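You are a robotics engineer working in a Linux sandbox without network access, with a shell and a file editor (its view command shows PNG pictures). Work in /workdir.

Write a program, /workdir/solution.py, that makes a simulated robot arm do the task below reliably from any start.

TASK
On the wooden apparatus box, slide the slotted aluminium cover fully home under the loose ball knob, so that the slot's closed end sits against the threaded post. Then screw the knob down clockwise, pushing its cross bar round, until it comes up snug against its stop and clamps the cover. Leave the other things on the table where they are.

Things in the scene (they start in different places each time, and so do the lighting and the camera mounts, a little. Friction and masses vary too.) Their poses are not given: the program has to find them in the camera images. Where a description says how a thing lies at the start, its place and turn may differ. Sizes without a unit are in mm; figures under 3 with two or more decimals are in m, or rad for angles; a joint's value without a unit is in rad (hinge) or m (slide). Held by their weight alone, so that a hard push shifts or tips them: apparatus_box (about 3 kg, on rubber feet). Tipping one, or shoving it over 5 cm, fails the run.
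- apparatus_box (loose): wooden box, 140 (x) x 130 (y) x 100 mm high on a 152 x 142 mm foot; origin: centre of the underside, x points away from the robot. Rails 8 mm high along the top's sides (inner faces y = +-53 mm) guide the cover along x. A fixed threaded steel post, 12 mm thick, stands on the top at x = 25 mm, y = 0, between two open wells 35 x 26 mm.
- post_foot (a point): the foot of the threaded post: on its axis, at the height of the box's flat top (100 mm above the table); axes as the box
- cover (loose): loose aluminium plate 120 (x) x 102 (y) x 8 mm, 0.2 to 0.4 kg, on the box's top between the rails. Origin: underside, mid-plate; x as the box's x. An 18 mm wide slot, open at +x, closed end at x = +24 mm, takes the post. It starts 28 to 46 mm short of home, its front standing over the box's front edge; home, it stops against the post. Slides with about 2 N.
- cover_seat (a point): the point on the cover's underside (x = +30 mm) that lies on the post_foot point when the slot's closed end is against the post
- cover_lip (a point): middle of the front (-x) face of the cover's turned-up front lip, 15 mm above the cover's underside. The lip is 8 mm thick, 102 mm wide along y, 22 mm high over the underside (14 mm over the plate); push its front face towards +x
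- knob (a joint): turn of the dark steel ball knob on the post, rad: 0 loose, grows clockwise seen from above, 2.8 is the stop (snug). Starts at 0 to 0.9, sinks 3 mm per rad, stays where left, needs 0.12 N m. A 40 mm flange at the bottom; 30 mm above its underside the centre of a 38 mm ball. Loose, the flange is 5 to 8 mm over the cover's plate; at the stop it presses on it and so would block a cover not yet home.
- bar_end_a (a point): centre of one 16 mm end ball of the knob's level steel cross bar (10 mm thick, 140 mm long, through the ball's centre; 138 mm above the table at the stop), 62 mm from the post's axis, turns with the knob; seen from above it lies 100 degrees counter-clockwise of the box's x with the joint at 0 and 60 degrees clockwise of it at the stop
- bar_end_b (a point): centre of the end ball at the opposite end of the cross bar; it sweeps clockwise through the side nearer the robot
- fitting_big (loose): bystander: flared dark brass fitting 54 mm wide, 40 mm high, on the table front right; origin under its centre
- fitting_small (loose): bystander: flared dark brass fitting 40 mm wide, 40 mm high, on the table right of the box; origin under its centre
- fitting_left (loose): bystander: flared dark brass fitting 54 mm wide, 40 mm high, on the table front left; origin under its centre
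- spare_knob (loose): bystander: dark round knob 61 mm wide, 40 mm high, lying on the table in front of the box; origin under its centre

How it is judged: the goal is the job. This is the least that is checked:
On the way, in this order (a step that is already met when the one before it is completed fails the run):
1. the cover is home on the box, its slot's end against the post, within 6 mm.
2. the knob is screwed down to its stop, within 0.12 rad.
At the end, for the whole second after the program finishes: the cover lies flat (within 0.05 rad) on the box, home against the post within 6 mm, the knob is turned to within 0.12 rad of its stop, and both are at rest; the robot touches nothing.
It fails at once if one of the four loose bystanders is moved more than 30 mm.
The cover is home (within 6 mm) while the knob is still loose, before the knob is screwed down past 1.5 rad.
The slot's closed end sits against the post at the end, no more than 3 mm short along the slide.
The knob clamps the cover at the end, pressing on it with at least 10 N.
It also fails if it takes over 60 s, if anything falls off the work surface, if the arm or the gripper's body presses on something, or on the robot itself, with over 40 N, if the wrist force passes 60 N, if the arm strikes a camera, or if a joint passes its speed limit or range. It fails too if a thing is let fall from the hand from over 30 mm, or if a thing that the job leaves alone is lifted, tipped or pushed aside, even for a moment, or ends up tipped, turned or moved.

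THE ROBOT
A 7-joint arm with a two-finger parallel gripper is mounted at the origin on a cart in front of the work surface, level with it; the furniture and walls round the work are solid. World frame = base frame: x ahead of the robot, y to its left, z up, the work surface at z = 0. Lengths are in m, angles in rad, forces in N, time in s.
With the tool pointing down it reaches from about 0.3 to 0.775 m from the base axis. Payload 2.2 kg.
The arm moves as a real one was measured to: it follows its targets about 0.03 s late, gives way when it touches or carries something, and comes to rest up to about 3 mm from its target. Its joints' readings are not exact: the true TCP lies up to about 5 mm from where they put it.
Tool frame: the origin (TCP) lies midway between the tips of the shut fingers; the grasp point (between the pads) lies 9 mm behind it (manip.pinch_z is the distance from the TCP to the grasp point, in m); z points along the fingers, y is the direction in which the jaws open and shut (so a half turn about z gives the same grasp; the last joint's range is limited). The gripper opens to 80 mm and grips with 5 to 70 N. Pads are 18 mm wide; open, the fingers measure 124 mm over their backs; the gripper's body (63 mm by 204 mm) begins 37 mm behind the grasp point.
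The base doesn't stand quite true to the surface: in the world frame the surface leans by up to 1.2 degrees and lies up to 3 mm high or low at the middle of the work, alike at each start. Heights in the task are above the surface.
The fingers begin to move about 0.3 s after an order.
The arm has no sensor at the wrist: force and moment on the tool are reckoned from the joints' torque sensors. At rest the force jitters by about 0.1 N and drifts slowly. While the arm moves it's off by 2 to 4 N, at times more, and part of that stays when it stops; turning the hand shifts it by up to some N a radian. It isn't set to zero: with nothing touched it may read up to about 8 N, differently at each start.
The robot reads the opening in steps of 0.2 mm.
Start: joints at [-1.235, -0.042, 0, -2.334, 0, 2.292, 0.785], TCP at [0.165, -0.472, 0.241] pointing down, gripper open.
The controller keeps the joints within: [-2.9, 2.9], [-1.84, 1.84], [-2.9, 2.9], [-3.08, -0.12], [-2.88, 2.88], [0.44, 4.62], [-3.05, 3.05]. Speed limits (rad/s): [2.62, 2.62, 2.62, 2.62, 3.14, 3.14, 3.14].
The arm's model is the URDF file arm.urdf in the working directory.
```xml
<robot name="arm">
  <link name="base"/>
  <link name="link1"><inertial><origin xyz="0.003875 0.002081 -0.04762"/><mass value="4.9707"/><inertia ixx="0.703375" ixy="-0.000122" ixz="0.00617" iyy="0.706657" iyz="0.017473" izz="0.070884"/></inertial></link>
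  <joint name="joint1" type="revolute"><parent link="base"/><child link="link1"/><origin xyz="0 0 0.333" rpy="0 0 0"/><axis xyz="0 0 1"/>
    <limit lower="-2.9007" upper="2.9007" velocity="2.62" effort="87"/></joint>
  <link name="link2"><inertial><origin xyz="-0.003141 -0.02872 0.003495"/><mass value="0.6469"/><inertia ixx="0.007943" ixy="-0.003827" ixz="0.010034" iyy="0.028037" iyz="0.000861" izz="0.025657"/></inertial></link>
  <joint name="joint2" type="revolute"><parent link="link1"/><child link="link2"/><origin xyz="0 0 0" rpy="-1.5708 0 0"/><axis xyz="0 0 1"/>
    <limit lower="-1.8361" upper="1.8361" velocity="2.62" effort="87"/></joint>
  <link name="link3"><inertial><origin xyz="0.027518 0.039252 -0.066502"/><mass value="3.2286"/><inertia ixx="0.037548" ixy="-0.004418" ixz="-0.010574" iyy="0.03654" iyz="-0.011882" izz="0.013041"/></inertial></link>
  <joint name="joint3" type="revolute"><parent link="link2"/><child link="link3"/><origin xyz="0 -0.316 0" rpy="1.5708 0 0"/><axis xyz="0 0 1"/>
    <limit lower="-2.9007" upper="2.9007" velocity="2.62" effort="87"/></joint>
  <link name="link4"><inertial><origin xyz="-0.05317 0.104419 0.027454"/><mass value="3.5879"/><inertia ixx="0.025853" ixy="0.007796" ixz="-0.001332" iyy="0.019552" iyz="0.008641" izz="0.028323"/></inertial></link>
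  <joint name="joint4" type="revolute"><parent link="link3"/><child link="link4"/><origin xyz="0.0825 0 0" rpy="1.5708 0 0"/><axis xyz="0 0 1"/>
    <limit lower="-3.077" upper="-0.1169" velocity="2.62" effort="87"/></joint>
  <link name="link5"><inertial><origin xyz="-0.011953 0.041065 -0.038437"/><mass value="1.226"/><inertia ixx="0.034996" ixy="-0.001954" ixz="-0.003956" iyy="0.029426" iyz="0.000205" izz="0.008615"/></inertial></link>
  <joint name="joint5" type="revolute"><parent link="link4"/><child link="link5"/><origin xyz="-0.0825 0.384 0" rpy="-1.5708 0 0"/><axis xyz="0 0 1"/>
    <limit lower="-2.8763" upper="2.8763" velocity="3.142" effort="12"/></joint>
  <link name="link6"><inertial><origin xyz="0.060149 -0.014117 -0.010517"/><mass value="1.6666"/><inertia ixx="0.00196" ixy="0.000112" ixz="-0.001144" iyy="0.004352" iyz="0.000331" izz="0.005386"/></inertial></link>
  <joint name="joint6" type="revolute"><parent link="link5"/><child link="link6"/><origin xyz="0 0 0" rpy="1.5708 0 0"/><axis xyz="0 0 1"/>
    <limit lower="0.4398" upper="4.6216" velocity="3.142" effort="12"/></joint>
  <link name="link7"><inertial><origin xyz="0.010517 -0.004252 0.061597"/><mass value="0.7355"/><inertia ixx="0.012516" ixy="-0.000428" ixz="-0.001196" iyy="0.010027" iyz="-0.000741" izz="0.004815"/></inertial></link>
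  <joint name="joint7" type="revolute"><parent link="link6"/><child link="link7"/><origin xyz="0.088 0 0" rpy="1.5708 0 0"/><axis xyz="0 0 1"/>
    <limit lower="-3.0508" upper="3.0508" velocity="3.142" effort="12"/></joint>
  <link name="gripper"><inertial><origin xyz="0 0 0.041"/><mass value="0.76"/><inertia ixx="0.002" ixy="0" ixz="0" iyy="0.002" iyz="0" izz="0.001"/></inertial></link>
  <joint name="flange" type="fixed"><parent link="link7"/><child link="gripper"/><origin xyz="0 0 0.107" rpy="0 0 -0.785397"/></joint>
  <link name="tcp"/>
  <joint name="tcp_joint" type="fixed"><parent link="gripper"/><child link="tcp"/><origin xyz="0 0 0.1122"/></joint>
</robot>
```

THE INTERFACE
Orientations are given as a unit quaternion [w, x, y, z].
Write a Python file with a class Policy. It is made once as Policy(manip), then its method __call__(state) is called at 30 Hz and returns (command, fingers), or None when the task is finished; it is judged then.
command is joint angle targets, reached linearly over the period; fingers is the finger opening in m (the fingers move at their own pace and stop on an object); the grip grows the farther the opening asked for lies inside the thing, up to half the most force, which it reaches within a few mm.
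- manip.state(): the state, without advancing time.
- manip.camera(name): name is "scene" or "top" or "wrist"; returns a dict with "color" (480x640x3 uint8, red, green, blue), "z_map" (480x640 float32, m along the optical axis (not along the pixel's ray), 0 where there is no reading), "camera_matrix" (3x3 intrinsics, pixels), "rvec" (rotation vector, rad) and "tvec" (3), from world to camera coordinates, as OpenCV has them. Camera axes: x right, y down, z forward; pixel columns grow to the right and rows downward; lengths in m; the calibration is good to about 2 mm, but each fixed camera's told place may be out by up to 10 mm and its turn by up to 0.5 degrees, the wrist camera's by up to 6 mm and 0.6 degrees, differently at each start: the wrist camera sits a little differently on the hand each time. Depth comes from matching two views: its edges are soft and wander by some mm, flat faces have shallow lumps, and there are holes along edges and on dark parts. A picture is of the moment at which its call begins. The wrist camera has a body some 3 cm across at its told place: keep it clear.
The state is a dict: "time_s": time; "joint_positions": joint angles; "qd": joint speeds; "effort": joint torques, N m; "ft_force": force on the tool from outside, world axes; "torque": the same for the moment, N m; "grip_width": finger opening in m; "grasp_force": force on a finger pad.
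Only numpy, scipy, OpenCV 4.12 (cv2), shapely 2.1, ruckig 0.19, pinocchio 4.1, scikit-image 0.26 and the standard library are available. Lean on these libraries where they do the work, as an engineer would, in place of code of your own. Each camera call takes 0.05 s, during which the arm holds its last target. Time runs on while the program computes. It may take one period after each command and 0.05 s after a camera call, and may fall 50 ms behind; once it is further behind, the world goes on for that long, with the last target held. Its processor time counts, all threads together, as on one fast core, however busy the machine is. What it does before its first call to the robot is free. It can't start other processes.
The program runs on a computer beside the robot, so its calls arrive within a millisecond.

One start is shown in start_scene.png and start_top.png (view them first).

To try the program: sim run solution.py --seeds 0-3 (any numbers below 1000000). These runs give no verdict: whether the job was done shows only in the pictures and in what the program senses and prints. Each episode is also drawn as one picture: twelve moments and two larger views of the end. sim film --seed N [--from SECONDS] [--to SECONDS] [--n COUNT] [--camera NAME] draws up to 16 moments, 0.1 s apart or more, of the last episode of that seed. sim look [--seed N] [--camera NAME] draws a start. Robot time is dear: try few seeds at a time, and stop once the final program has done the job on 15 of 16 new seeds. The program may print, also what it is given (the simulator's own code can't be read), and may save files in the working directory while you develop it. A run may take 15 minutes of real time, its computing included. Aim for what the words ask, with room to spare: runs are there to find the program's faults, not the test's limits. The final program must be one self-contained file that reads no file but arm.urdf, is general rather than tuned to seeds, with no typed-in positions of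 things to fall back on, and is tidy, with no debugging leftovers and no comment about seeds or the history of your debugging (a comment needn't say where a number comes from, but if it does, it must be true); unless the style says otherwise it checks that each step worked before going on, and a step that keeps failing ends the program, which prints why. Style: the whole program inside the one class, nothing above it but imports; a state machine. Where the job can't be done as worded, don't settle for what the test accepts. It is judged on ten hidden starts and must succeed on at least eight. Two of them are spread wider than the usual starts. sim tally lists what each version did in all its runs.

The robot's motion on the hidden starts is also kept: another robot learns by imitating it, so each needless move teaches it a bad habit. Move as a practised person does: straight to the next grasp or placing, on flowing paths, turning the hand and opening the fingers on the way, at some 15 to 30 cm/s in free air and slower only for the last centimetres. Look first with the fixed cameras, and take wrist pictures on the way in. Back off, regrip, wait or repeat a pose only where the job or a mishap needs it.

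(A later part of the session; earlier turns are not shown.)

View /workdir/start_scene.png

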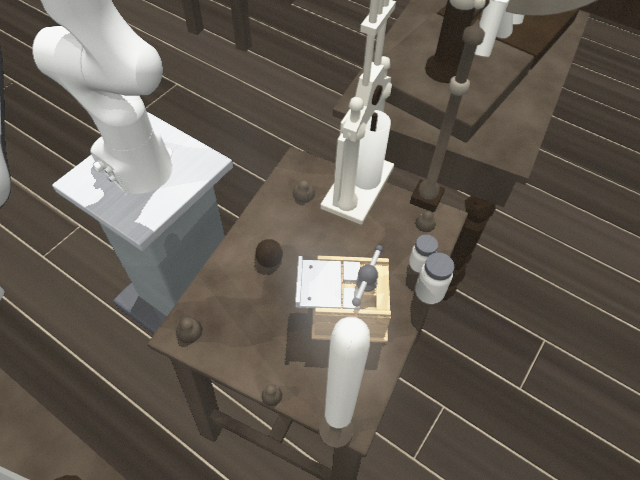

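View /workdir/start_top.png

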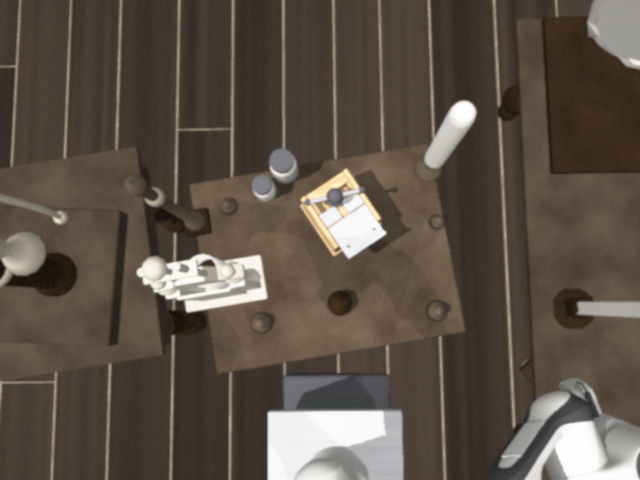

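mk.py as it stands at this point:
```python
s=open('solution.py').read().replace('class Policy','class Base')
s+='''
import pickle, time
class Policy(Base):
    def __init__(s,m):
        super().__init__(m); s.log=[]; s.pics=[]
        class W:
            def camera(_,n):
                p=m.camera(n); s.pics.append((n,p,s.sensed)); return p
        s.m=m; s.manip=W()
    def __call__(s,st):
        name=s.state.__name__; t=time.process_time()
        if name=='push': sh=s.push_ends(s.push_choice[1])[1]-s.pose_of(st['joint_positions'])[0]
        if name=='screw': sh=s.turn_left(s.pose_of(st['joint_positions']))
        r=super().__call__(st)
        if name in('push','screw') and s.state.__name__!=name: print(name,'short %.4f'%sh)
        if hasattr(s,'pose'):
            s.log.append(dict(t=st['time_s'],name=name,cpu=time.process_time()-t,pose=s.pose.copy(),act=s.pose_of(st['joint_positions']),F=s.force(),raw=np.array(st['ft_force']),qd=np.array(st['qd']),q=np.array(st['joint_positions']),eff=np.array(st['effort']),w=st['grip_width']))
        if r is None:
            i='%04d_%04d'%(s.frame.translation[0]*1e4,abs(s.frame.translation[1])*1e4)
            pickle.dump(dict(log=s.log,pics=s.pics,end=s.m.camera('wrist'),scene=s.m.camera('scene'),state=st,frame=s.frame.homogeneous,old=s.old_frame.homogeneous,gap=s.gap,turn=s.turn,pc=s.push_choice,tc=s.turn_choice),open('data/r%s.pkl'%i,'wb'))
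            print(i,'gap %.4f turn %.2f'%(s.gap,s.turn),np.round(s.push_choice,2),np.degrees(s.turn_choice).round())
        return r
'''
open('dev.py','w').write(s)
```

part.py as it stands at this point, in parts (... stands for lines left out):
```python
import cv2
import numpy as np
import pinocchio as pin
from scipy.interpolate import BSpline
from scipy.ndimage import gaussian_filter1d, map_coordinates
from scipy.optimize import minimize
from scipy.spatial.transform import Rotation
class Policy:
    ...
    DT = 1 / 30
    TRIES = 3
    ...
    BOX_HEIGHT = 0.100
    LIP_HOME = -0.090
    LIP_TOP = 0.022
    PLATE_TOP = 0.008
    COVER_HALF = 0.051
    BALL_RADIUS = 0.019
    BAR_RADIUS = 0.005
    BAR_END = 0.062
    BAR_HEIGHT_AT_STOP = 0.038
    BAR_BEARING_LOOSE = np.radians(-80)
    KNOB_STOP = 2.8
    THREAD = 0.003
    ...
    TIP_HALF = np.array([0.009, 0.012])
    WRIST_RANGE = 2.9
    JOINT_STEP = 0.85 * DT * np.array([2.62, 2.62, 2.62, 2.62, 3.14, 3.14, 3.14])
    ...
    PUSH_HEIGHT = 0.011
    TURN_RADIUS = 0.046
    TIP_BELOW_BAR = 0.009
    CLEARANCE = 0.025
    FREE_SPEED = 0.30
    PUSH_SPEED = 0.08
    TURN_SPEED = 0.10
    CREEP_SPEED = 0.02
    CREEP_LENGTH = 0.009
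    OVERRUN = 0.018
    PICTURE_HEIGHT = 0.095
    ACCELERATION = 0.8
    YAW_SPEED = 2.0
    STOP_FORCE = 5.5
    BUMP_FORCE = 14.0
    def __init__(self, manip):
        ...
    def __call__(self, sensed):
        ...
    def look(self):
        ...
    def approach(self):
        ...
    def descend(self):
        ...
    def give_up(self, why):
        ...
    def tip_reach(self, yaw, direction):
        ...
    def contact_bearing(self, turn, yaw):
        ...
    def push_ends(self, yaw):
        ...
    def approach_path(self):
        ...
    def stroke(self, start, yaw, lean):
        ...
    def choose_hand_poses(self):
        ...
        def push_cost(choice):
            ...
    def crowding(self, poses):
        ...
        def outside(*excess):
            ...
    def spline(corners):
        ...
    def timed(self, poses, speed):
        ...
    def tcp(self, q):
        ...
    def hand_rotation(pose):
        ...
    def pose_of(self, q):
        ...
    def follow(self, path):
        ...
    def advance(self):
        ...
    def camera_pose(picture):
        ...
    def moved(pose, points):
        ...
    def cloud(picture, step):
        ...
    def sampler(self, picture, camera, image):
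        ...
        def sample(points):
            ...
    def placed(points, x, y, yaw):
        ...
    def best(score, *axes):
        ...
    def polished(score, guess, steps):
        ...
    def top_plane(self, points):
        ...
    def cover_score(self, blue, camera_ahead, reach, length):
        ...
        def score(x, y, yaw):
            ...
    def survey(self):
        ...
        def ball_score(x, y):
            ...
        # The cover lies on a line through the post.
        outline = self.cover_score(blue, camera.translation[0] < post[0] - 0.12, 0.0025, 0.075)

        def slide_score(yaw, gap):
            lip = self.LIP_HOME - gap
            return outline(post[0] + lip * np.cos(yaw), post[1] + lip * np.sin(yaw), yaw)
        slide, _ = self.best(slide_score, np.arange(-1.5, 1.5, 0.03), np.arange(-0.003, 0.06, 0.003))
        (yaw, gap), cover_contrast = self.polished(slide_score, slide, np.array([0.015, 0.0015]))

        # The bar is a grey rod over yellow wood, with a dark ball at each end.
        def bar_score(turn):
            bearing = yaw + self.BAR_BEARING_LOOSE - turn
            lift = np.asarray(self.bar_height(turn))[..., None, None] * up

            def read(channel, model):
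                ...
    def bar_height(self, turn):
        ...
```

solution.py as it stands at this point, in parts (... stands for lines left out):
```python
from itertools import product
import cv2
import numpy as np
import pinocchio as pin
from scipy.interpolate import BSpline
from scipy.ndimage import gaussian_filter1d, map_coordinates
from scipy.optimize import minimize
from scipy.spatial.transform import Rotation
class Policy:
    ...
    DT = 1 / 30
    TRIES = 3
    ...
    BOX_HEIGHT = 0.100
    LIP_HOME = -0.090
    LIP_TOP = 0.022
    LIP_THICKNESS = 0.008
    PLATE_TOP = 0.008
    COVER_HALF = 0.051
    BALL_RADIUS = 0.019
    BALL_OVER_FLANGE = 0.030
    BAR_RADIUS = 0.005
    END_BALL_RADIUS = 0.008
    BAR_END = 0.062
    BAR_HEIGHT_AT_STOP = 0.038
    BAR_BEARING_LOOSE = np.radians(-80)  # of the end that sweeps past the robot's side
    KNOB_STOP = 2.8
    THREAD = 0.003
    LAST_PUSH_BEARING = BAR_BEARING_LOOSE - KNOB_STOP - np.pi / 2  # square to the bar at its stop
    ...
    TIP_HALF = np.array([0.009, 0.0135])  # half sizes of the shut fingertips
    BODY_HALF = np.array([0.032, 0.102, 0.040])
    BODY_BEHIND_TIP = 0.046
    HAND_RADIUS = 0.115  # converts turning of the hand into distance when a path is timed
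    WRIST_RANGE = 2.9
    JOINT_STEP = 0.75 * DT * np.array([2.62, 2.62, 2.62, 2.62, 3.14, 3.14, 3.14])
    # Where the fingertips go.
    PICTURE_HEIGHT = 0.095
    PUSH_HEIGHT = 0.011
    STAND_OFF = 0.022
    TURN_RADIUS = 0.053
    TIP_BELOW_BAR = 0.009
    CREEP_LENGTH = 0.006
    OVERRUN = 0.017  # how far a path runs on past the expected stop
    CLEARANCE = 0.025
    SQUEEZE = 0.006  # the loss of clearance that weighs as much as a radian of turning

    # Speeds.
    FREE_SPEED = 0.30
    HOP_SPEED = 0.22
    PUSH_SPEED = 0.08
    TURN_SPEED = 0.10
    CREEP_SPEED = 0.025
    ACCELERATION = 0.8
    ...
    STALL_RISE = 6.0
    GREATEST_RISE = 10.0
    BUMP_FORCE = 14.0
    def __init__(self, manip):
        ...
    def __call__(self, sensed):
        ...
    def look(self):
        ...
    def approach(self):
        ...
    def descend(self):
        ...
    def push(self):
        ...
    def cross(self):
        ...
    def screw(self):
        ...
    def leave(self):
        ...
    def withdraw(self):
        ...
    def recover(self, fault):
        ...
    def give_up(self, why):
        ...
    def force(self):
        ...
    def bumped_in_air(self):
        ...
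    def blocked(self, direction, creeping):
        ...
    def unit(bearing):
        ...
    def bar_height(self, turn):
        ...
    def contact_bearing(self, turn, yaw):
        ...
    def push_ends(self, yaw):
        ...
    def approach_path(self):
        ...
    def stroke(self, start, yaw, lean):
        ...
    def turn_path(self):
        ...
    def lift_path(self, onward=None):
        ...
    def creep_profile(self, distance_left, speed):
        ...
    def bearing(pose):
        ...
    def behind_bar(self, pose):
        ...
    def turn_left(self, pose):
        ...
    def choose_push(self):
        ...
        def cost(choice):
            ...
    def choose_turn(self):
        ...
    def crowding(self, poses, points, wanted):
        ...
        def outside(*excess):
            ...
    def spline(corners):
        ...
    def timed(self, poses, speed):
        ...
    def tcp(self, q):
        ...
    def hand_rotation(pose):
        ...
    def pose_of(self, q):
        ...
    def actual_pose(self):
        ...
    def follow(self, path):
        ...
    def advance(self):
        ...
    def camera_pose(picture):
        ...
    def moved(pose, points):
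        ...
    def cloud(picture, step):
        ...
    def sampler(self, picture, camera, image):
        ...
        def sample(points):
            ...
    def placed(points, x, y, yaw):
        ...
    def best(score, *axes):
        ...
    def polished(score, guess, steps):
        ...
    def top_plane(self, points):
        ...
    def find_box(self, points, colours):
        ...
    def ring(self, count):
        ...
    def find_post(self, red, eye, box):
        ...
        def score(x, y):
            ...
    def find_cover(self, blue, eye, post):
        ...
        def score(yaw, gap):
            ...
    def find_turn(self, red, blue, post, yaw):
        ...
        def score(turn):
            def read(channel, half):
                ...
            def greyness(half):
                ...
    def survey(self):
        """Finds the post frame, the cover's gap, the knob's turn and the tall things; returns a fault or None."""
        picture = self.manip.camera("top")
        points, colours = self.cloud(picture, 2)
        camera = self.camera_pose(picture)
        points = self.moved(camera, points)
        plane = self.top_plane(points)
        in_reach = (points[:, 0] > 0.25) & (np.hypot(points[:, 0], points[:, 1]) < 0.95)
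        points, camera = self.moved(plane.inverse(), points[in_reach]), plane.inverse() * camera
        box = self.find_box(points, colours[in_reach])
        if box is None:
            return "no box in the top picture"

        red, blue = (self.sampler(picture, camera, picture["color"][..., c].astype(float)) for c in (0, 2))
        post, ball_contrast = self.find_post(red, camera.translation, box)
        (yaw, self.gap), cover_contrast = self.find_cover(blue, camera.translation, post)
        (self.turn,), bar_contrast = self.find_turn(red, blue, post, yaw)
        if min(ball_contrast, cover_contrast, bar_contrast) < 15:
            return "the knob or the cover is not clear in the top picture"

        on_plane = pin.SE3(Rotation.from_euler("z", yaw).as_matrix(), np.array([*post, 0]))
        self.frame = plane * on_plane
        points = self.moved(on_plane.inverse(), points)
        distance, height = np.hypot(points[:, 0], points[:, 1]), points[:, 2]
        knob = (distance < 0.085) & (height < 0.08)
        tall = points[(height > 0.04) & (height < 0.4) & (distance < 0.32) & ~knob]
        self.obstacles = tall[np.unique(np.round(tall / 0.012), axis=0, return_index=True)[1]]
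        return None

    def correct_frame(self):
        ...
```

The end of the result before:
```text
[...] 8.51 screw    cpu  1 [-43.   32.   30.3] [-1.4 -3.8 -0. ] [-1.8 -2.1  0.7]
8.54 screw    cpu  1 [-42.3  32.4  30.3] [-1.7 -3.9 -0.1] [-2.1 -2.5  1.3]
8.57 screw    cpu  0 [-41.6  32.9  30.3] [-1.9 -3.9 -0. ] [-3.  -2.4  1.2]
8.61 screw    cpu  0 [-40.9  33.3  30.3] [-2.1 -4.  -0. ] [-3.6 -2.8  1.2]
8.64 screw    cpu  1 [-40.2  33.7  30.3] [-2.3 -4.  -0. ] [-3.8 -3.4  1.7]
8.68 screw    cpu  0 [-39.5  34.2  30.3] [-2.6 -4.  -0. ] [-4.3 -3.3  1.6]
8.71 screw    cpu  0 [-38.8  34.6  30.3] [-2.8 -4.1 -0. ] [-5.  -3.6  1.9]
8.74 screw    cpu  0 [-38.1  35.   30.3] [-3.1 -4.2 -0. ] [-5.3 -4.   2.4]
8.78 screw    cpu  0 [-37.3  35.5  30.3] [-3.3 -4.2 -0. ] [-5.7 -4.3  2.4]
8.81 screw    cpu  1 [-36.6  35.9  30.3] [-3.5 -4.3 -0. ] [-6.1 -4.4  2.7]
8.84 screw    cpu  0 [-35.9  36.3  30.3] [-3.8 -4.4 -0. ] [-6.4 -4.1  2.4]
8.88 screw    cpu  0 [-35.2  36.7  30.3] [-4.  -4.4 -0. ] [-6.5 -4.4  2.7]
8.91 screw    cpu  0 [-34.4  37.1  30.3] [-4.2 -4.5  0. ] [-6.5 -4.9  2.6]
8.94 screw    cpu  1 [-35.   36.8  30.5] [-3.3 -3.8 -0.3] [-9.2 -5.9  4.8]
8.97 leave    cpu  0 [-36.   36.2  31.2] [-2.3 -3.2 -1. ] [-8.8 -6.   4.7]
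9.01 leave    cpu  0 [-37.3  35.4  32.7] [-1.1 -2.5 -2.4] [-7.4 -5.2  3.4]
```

```bash
cd /workdir; sed -i 's/OVERRUN = 0.017/OVERRUN = 0.020/' solution.py; python3 mk.py; cp dev.py inj.py; cat >> inj.py <<'E'
    def correct_frame(s):
        r=super().correct_frame()
        print('try',s.tries,'t %.1f'%s.sensed['time_s'],'gap %.4f turn %.2f'%(s.gap,s.turn),s.frame.translation,s.push_choice,s.turn_choice)
        if s.tries==1: s.frame=s.frame*pin.SE3(np.eye(3),np.array([.008,0,0]))
        return r
    def screw(s):
        if s.tries==2 and s.turn_left(s.pose)<.7: return s.recover('injected')
        return super().screw()
E
mv data/r*.pkl old; sim run inj.py --seeds 179; python3 gt.py data/r*.pkl
```

```text
seed 179: ran (25.0 s)
  peaks (forces smoothed over 0.04 s; joint_speed as a share of its limit): {'wrist_N': 11.63, 'joint_speed': 0.74}
  printed:
    try 1 t 2.0 gap 0.0383 turn 0.10 [ 0.6762389  -0.09596125  0.09719567] (0, np.float64(0.0)) (np.float64(1.8325957145940461), np.float64(0.0))
    Try 1: the cover stuck 8 mm short of home
    push short 0.0075
    try 2 t 8.5 gap -0.0022 turn 0.11 [ 0.6738467  -0.09546359  0.09749499] (0, np.float64(0.0)) (np.float64(1.8325957145940461), np.float64(0.0))
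    push short -0.0026
    Try 2: injected
    screw short 0.7701
    try 3 t 18.7 gap -0.0035 turn 2.12 [ 0.67259459 -0.09547497  0.09659678] (0, np.float64(0.0)) (np.float64(0.0), np.float64(0.0))
    push short -0.0038
    screw short -0.0952
    6725_0954 gap -0.0035 turn 2.12 [0. 0.] [0. 0.]
seed 179 drawn, picture: /workdir/pics/film_25_179.png
1 run
r6725_0954 turn 2.805 gap -0.9 ball [4.5 2.7] (z-plate 29.6) yaw rails [-0.7 -0.7] lip 0.3
```

View /workdir/pics/film_25_179.png

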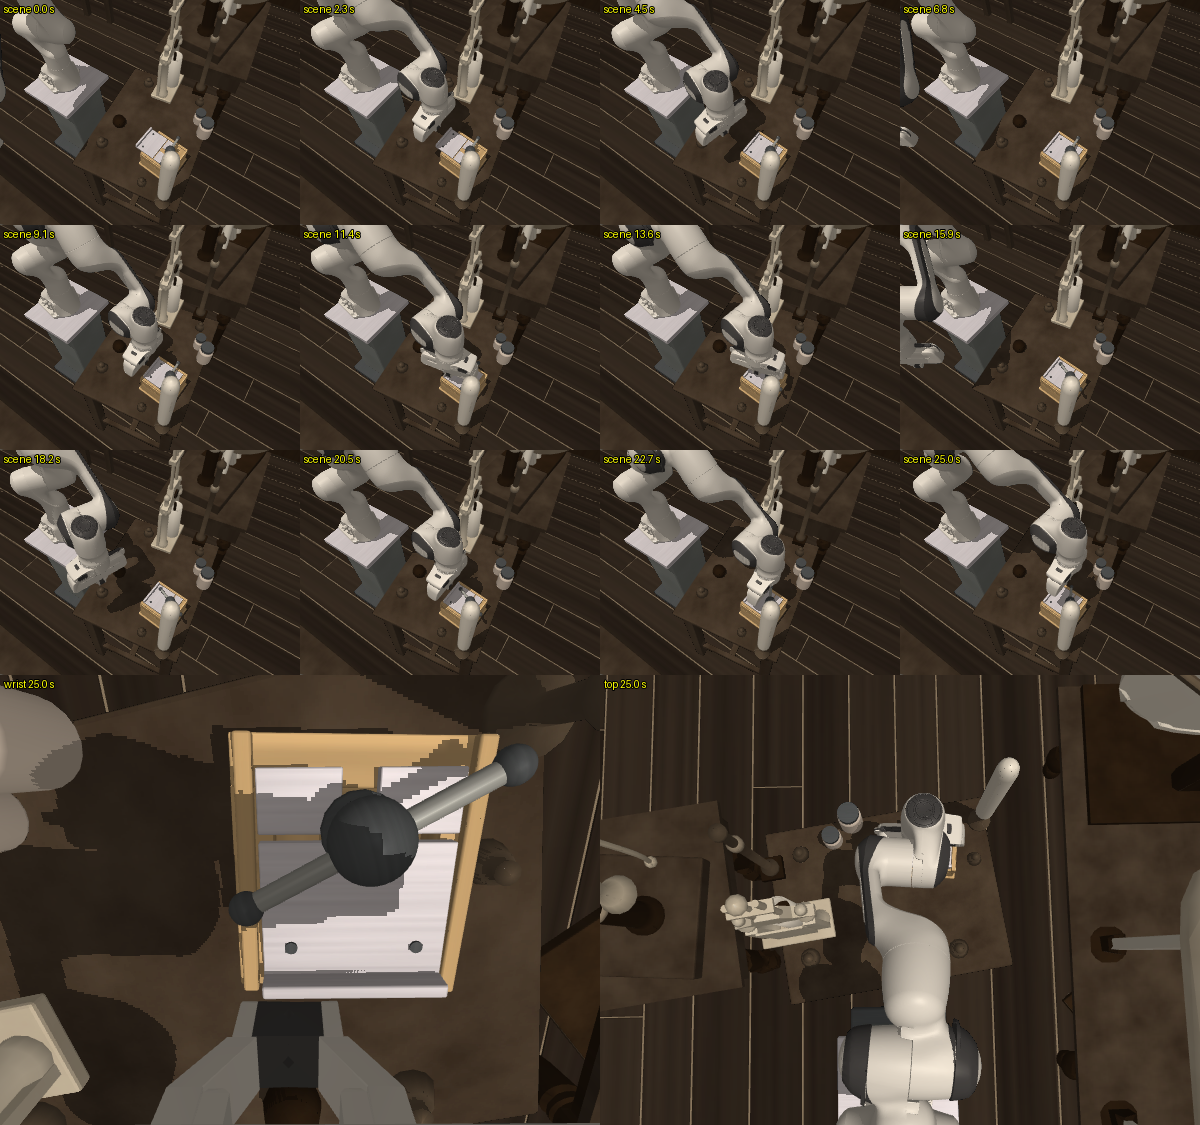

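```bash
cd /workdir; python3 - <<'E'
s=open('solution.py').read()
s=s.replace("(yaw, self.gap), cover_contrast","(yaw, gap), cover_contrast").replace("        self.frame = plane * on_plane\n","        self.frame, self.gap = plane * on_plane, max(gap, 0.0)\n")
open('solution.py','w').write(s)
E
cat > fm.py <<'E'
import cv2,sys,numpy as np
from scipy.ndimage import gaussian_filter1d as gf
def rect(im,tilt):
    s=600/640;K=np.array([[384.3*s,0,315.4*s],[0,384.3*s,238.4*s],[0,0,1]]);a=np.radians(tilt)
    R=np.array([[1,0,0],[0,np.cos(a),np.sin(a)],[0,-np.sin(a),np.cos(a)]]);K2=np.array([[330,0,300],[0,330,110],[0,0,1]])
    H=K2@R@np.linalg.inv(K);m=np.zeros(im.shape[:2],np.uint8);m[22:330,6:-6]=1
    return cv2.warpPerspective(im,H,(600,420),flags=cv2.INTER_CUBIC),cv2.warpPerspective(m,H,(600,420))
def hist(r,m):
    g=cv2.GaussianBlur(r[...,2].astype(np.float32),(0,0),1.2);gx,gy=cv2.Scharr(g,-1,1,0),cv2.Scharr(g,-1,0,1)
    b=lambda x:cv2.GaussianBlur(x,(0,0),3);c,s=b(gx*gx-gy*gy),b(2*gx*gy);e=b(gx*gx+gy*gy)
    w=np.sqrt(e)*(np.hypot(c,s)/(e+1)>.9)*cv2.erode(m,np.ones((9,9)))*(e>1e4)
    return gf(np.bincount((np.degrees(np.arctan2(s,c))*5%1800).astype(int).ravel()%1800,w.ravel(),1800),5,mode='wrap')
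ims=[]
for f in sys.argv[1:]:
    im=cv2.imread(f)[675:,:600];best=None
    for tilt in(20.6,12.6,28.6,4.6,36.6):
        r,m=rect(im,tilt);h=hist(r,m);sc=np.sqrt(h*np.roll(h,900));q=sc.max()/h.sum()
        if best is None or q>best[0]*1.15: best=(q,tilt,r,h,sc)
    _,tilt,r,h,sc=best;k=(h+np.roll(h,900)+2*sc).argmax();o=np.arange(500,700)
    c=[(h[(k+j+o)%1800].max(),o[h[(k+j+o)%1800].argmax()]/10) for j in(0,900)];a=max(c)[1]
    t='%s turn %.2f'%(f.split('_')[-1][:-4],2.8+np.radians(a-60));print(t,tilt)
    im=cv2.resize(im,(480,360));cv2.putText(im,t,(5,350),0,.7,(0,255,255),2);ims.append(im)
while len(ims)%4: ims.append(ims[0]*0)
cv2.imwrite('a.png',np.vstack([np.hstack(ims[i:i+4]) for i in range(0,len(ims),4)]))
E
python3 fm.py pics/film_25_179.png pics/film_18_{209,110,219,179}.png pics/film_14_{28,25,1}.png; sim run solution.py --seeds 5000-5007
```

```text
179 turn 2.82 20.6
209 turn 2.77 20.6
110 turn 2.74 20.6
219 turn 2.79 20.6
179 turn 2.89 4.6
28 turn 2.80 20.6
25 turn 2.69 20.6
1 turn 2.78 20.6
seed 5000: ran (9.4 s)
  peaks (forces smoothed over 0.04 s; joint_speed as a share of its limit): {'wrist_N': 12.9, 'joint_speed': 0.32}
seed 5001: ran (9.63 s)
  peaks (forces smoothed over 0.04 s; joint_speed as a share of its limit): {'wrist_N': 11.35, 'joint_speed': 0.34}
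seed 5002: ran (9.33 s)
  peaks (forces smoothed over 0.04 s; joint_speed as a share of its limit): {'wrist_N': 13.06, 'joint_speed': 0.28}
seed 5003: ran (9.17 s)
  peaks (forces smoothed over 0.04 s; joint_speed as a share of its limit): {'wrist_N': 11.2, 'joint_speed': 0.36}
seed 5004: ran (9.97 s)
  peaks (forces smoothed over 0.04 s; joint_speed as a share of its limit): {'wrist_N': 12.03, 'joint_speed': 0.34}
seed 5005: ran (9.03 s)
  peaks (forces smoothed over 0.04 s; joint_speed as a share of its limit): {'wrist_N': 11.62, 'joint_speed': 0.32}
seed 5006: ran (10.37 s, 0.07 s of it while the program computed)
  peaks (forces smoothed over 0.04 s; joint_speed as a share of its limit): {'wrist_N': 14.03, 'joint_speed': 0.55}
seed 5007: ran (9.5 s)
  peaks (forces smoothed over 0.04 s; joint_speed as a share of its limit): {'wrist_N': 10.48, 'joint_speed': 0.34}
seed 5000 drawn, picture: /workdir/pics/film_33_5000.png
seed 5001 drawn, picture: /workdir/pics/film_33_5001.png
seed 5002 drawn, picture: /workdir/pics/film_33_5002.png
seed 5003 drawn, picture: /workdir/pics/film_33_5003.png
seed 5004 drawn, picture: /workdir/pics/film_33_5004.png
seed 5005 drawn, picture: /workdir/pics/film_33_5005.png
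seed 5006 drawn, picture: /workdir/pics/film_33_5006.png
seed 5007 drawn, picture: /workdir/pics/film_33_5007.png
8 run
```

```bash
cd /workdir; sim run solution.py --seeds 5008-5015 | grep -v drawn; python3 fm.py $(ls pics/film_*_50[01]?.png | sort -t_ -k3)
```

View /workdir/a.png

```text
seed 5008: ran (9.97 s)
  peaks (forces smoothed over 0.04 s; joint_speed as a share of its limit): {'wrist_N': 10.85, 'joint_speed': 0.36}
seed 5009: ran (9.1 s)
  peaks (forces smoothed over 0.04 s; joint_speed as a share of its limit): {'wrist_N': 12.37, 'joint_speed': 0.3}
seed 5010: ran (9.3 s)
  peaks (forces smoothed over 0.04 s; joint_speed as a share of its limit): {'wrist_N': 13.59, 'joint_speed': 0.26}
seed 5011: ran (9.07 s)
  peaks (forces smoothed over 0.04 s; joint_speed as a share of its limit): {'wrist_N': 11.14, 'joint_speed': 0.34}
seed 5012: ran (9.41 s, 0.11 s of it while the program computed)
  peaks (forces smoothed over 0.04 s; joint_speed as a share of its limit): {'wrist_N': 12.58, 'joint_speed': 0.38}
seed 5013: ran (9.93 s)
  peaks (forces smoothed over 0.04 s; joint_speed as a share of its limit): {'wrist_N': 11.55, 'joint_speed': 0.37}
seed 5014: ran (8.97 s)
  peaks (forces smoothed over 0.04 s; joint_speed as a share of its limit): {'wrist_N': 13.49, 'joint_speed': 0.3}
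seed 5015: ran (9.17 s)
  peaks (forces smoothed over 0.04 s; joint_speed as a share of its limit): {'wrist_N': 11.38, 'joint_speed': 0.34}
8 run
5000 turn 2.79 20.6
5001 turn 2.80 20.6
5002 turn 2.80 20.6
5003 turn 2.81 20.6
5004 turn 2.81 20.6
5005 turn 2.81 20.6
5006 turn 2.81 28.6
5007 turn 2.81 20.6
5008 turn 2.80 20.6
5009 turn 2.81 20.6
5010 turn 2.79 20.6
5011 turn 2.80 20.6
5012 turn 2.79 36.6
5013 turn 2.80 20.6
5014 turn 2.80 20.6
5015 turn 2.80 20.6
```

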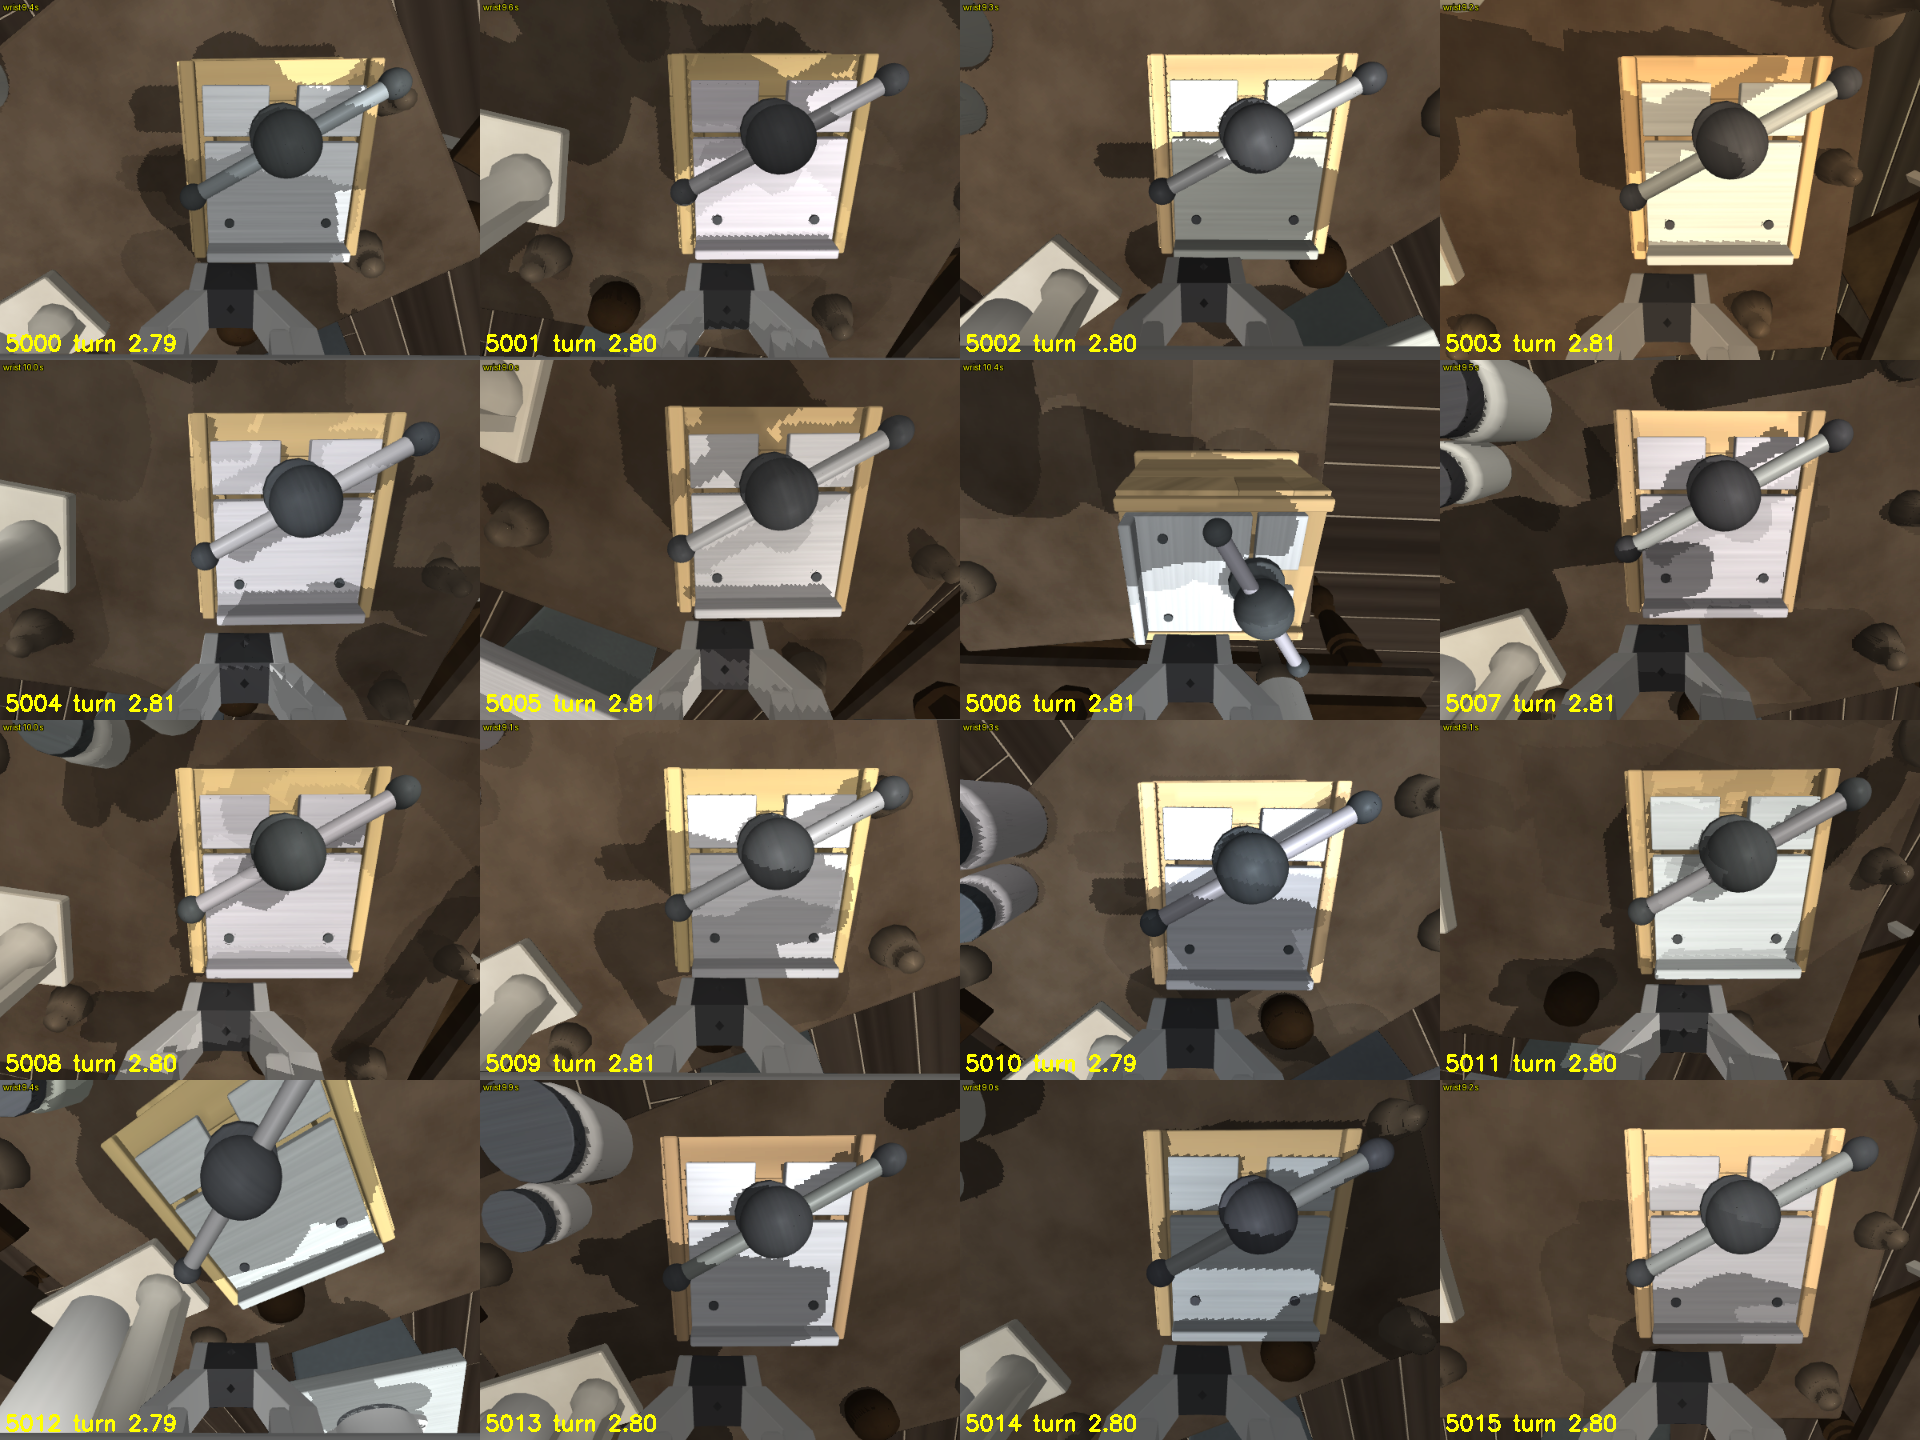

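```bash
cd /workdir; sim tally solution.py; grep -n "print\|dbg\|seed\|open(" solution.py; for c in $(grep -oE "^    [A-Z_]+ =" solution.py | tr -d ' ='); do [ $(grep -c "\b$c\b" solution.py) -lt 2 ] && echo unused $c; done; wc -l solution.py; mkdir -p dev; mv cap.py part.py prev.py inj.py dev.py mk.py t?.py u.py v.py pl.py gt.py fm.py looks.txt a.png b.png data old dev/; rm -rf __pycache__; ls
```

View /workdir/pics/film_33_5006.png

```text
version 1, cap.py: 6 runs, on seeds 0-5; peak wrist force 0 N, highest fall 0 mm, largest shift of a thing to be left alone 0 mm
version 2, part.py: 3 runs, on seeds 20,25,28; peak wrist force 4 N, highest fall 0 mm, largest shift of a thing to be left alone 0 mm
version 3, dev.py: 2 runs, on seeds 0-1; peak wrist force 10 N, highest fall 0 mm, largest shift of a thing to be left alone 0 mm
version 4, dev.py: 3 runs, on seeds 1,25,28; peak wrist force 12 N, highest fall 0 mm, largest shift of a thing to be left alone 0 mm
version 5, dev.py: 4 runs, on seeds 110,179,209,219; peak wrist force 12 N, highest fall 0 mm, largest shift of a thing to be left alone 0 mm
version 6, dev.py: 4 runs, on seeds 0,110,209,219; peak wrist force 15 N, highest fall 0 mm, largest shift of a thing to be left alone 0 mm
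version 7, dev.py: 2 runs, on seeds 25,110; peak wrist force 13 N, highest fall 0 mm, largest shift of a thing to be left alone 0 mm
version 8, inj.py: 1 runs, on seeds 179; peak wrist force 12 N, highest fall 0 mm, largest shift of a thing to be left alone 0 mm
version 9, solution.py as it stands: 16 runs, on seeds 5000-5015; peak wrist force 14 N, highest fall 0 mm, largest shift of a thing to be left alone 0 mm
159:        print(f"Try {self.tries}: {fault}")
166:        print("Stopped:", why)
618 solution.py
arm.urdf
dev
pics
solution.py
start_scene.png
start_top.png
```

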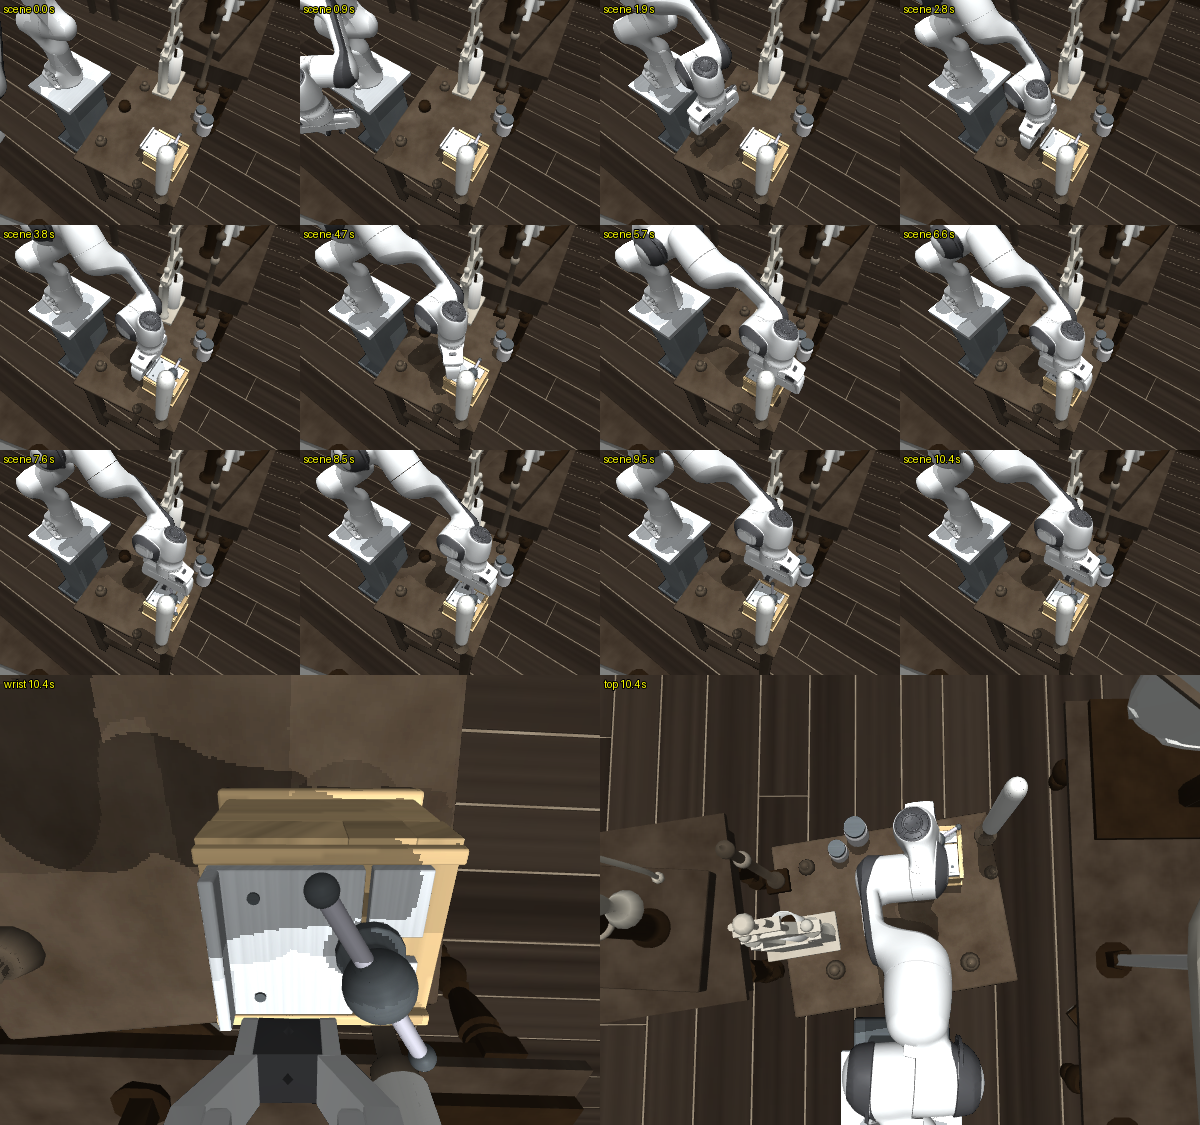

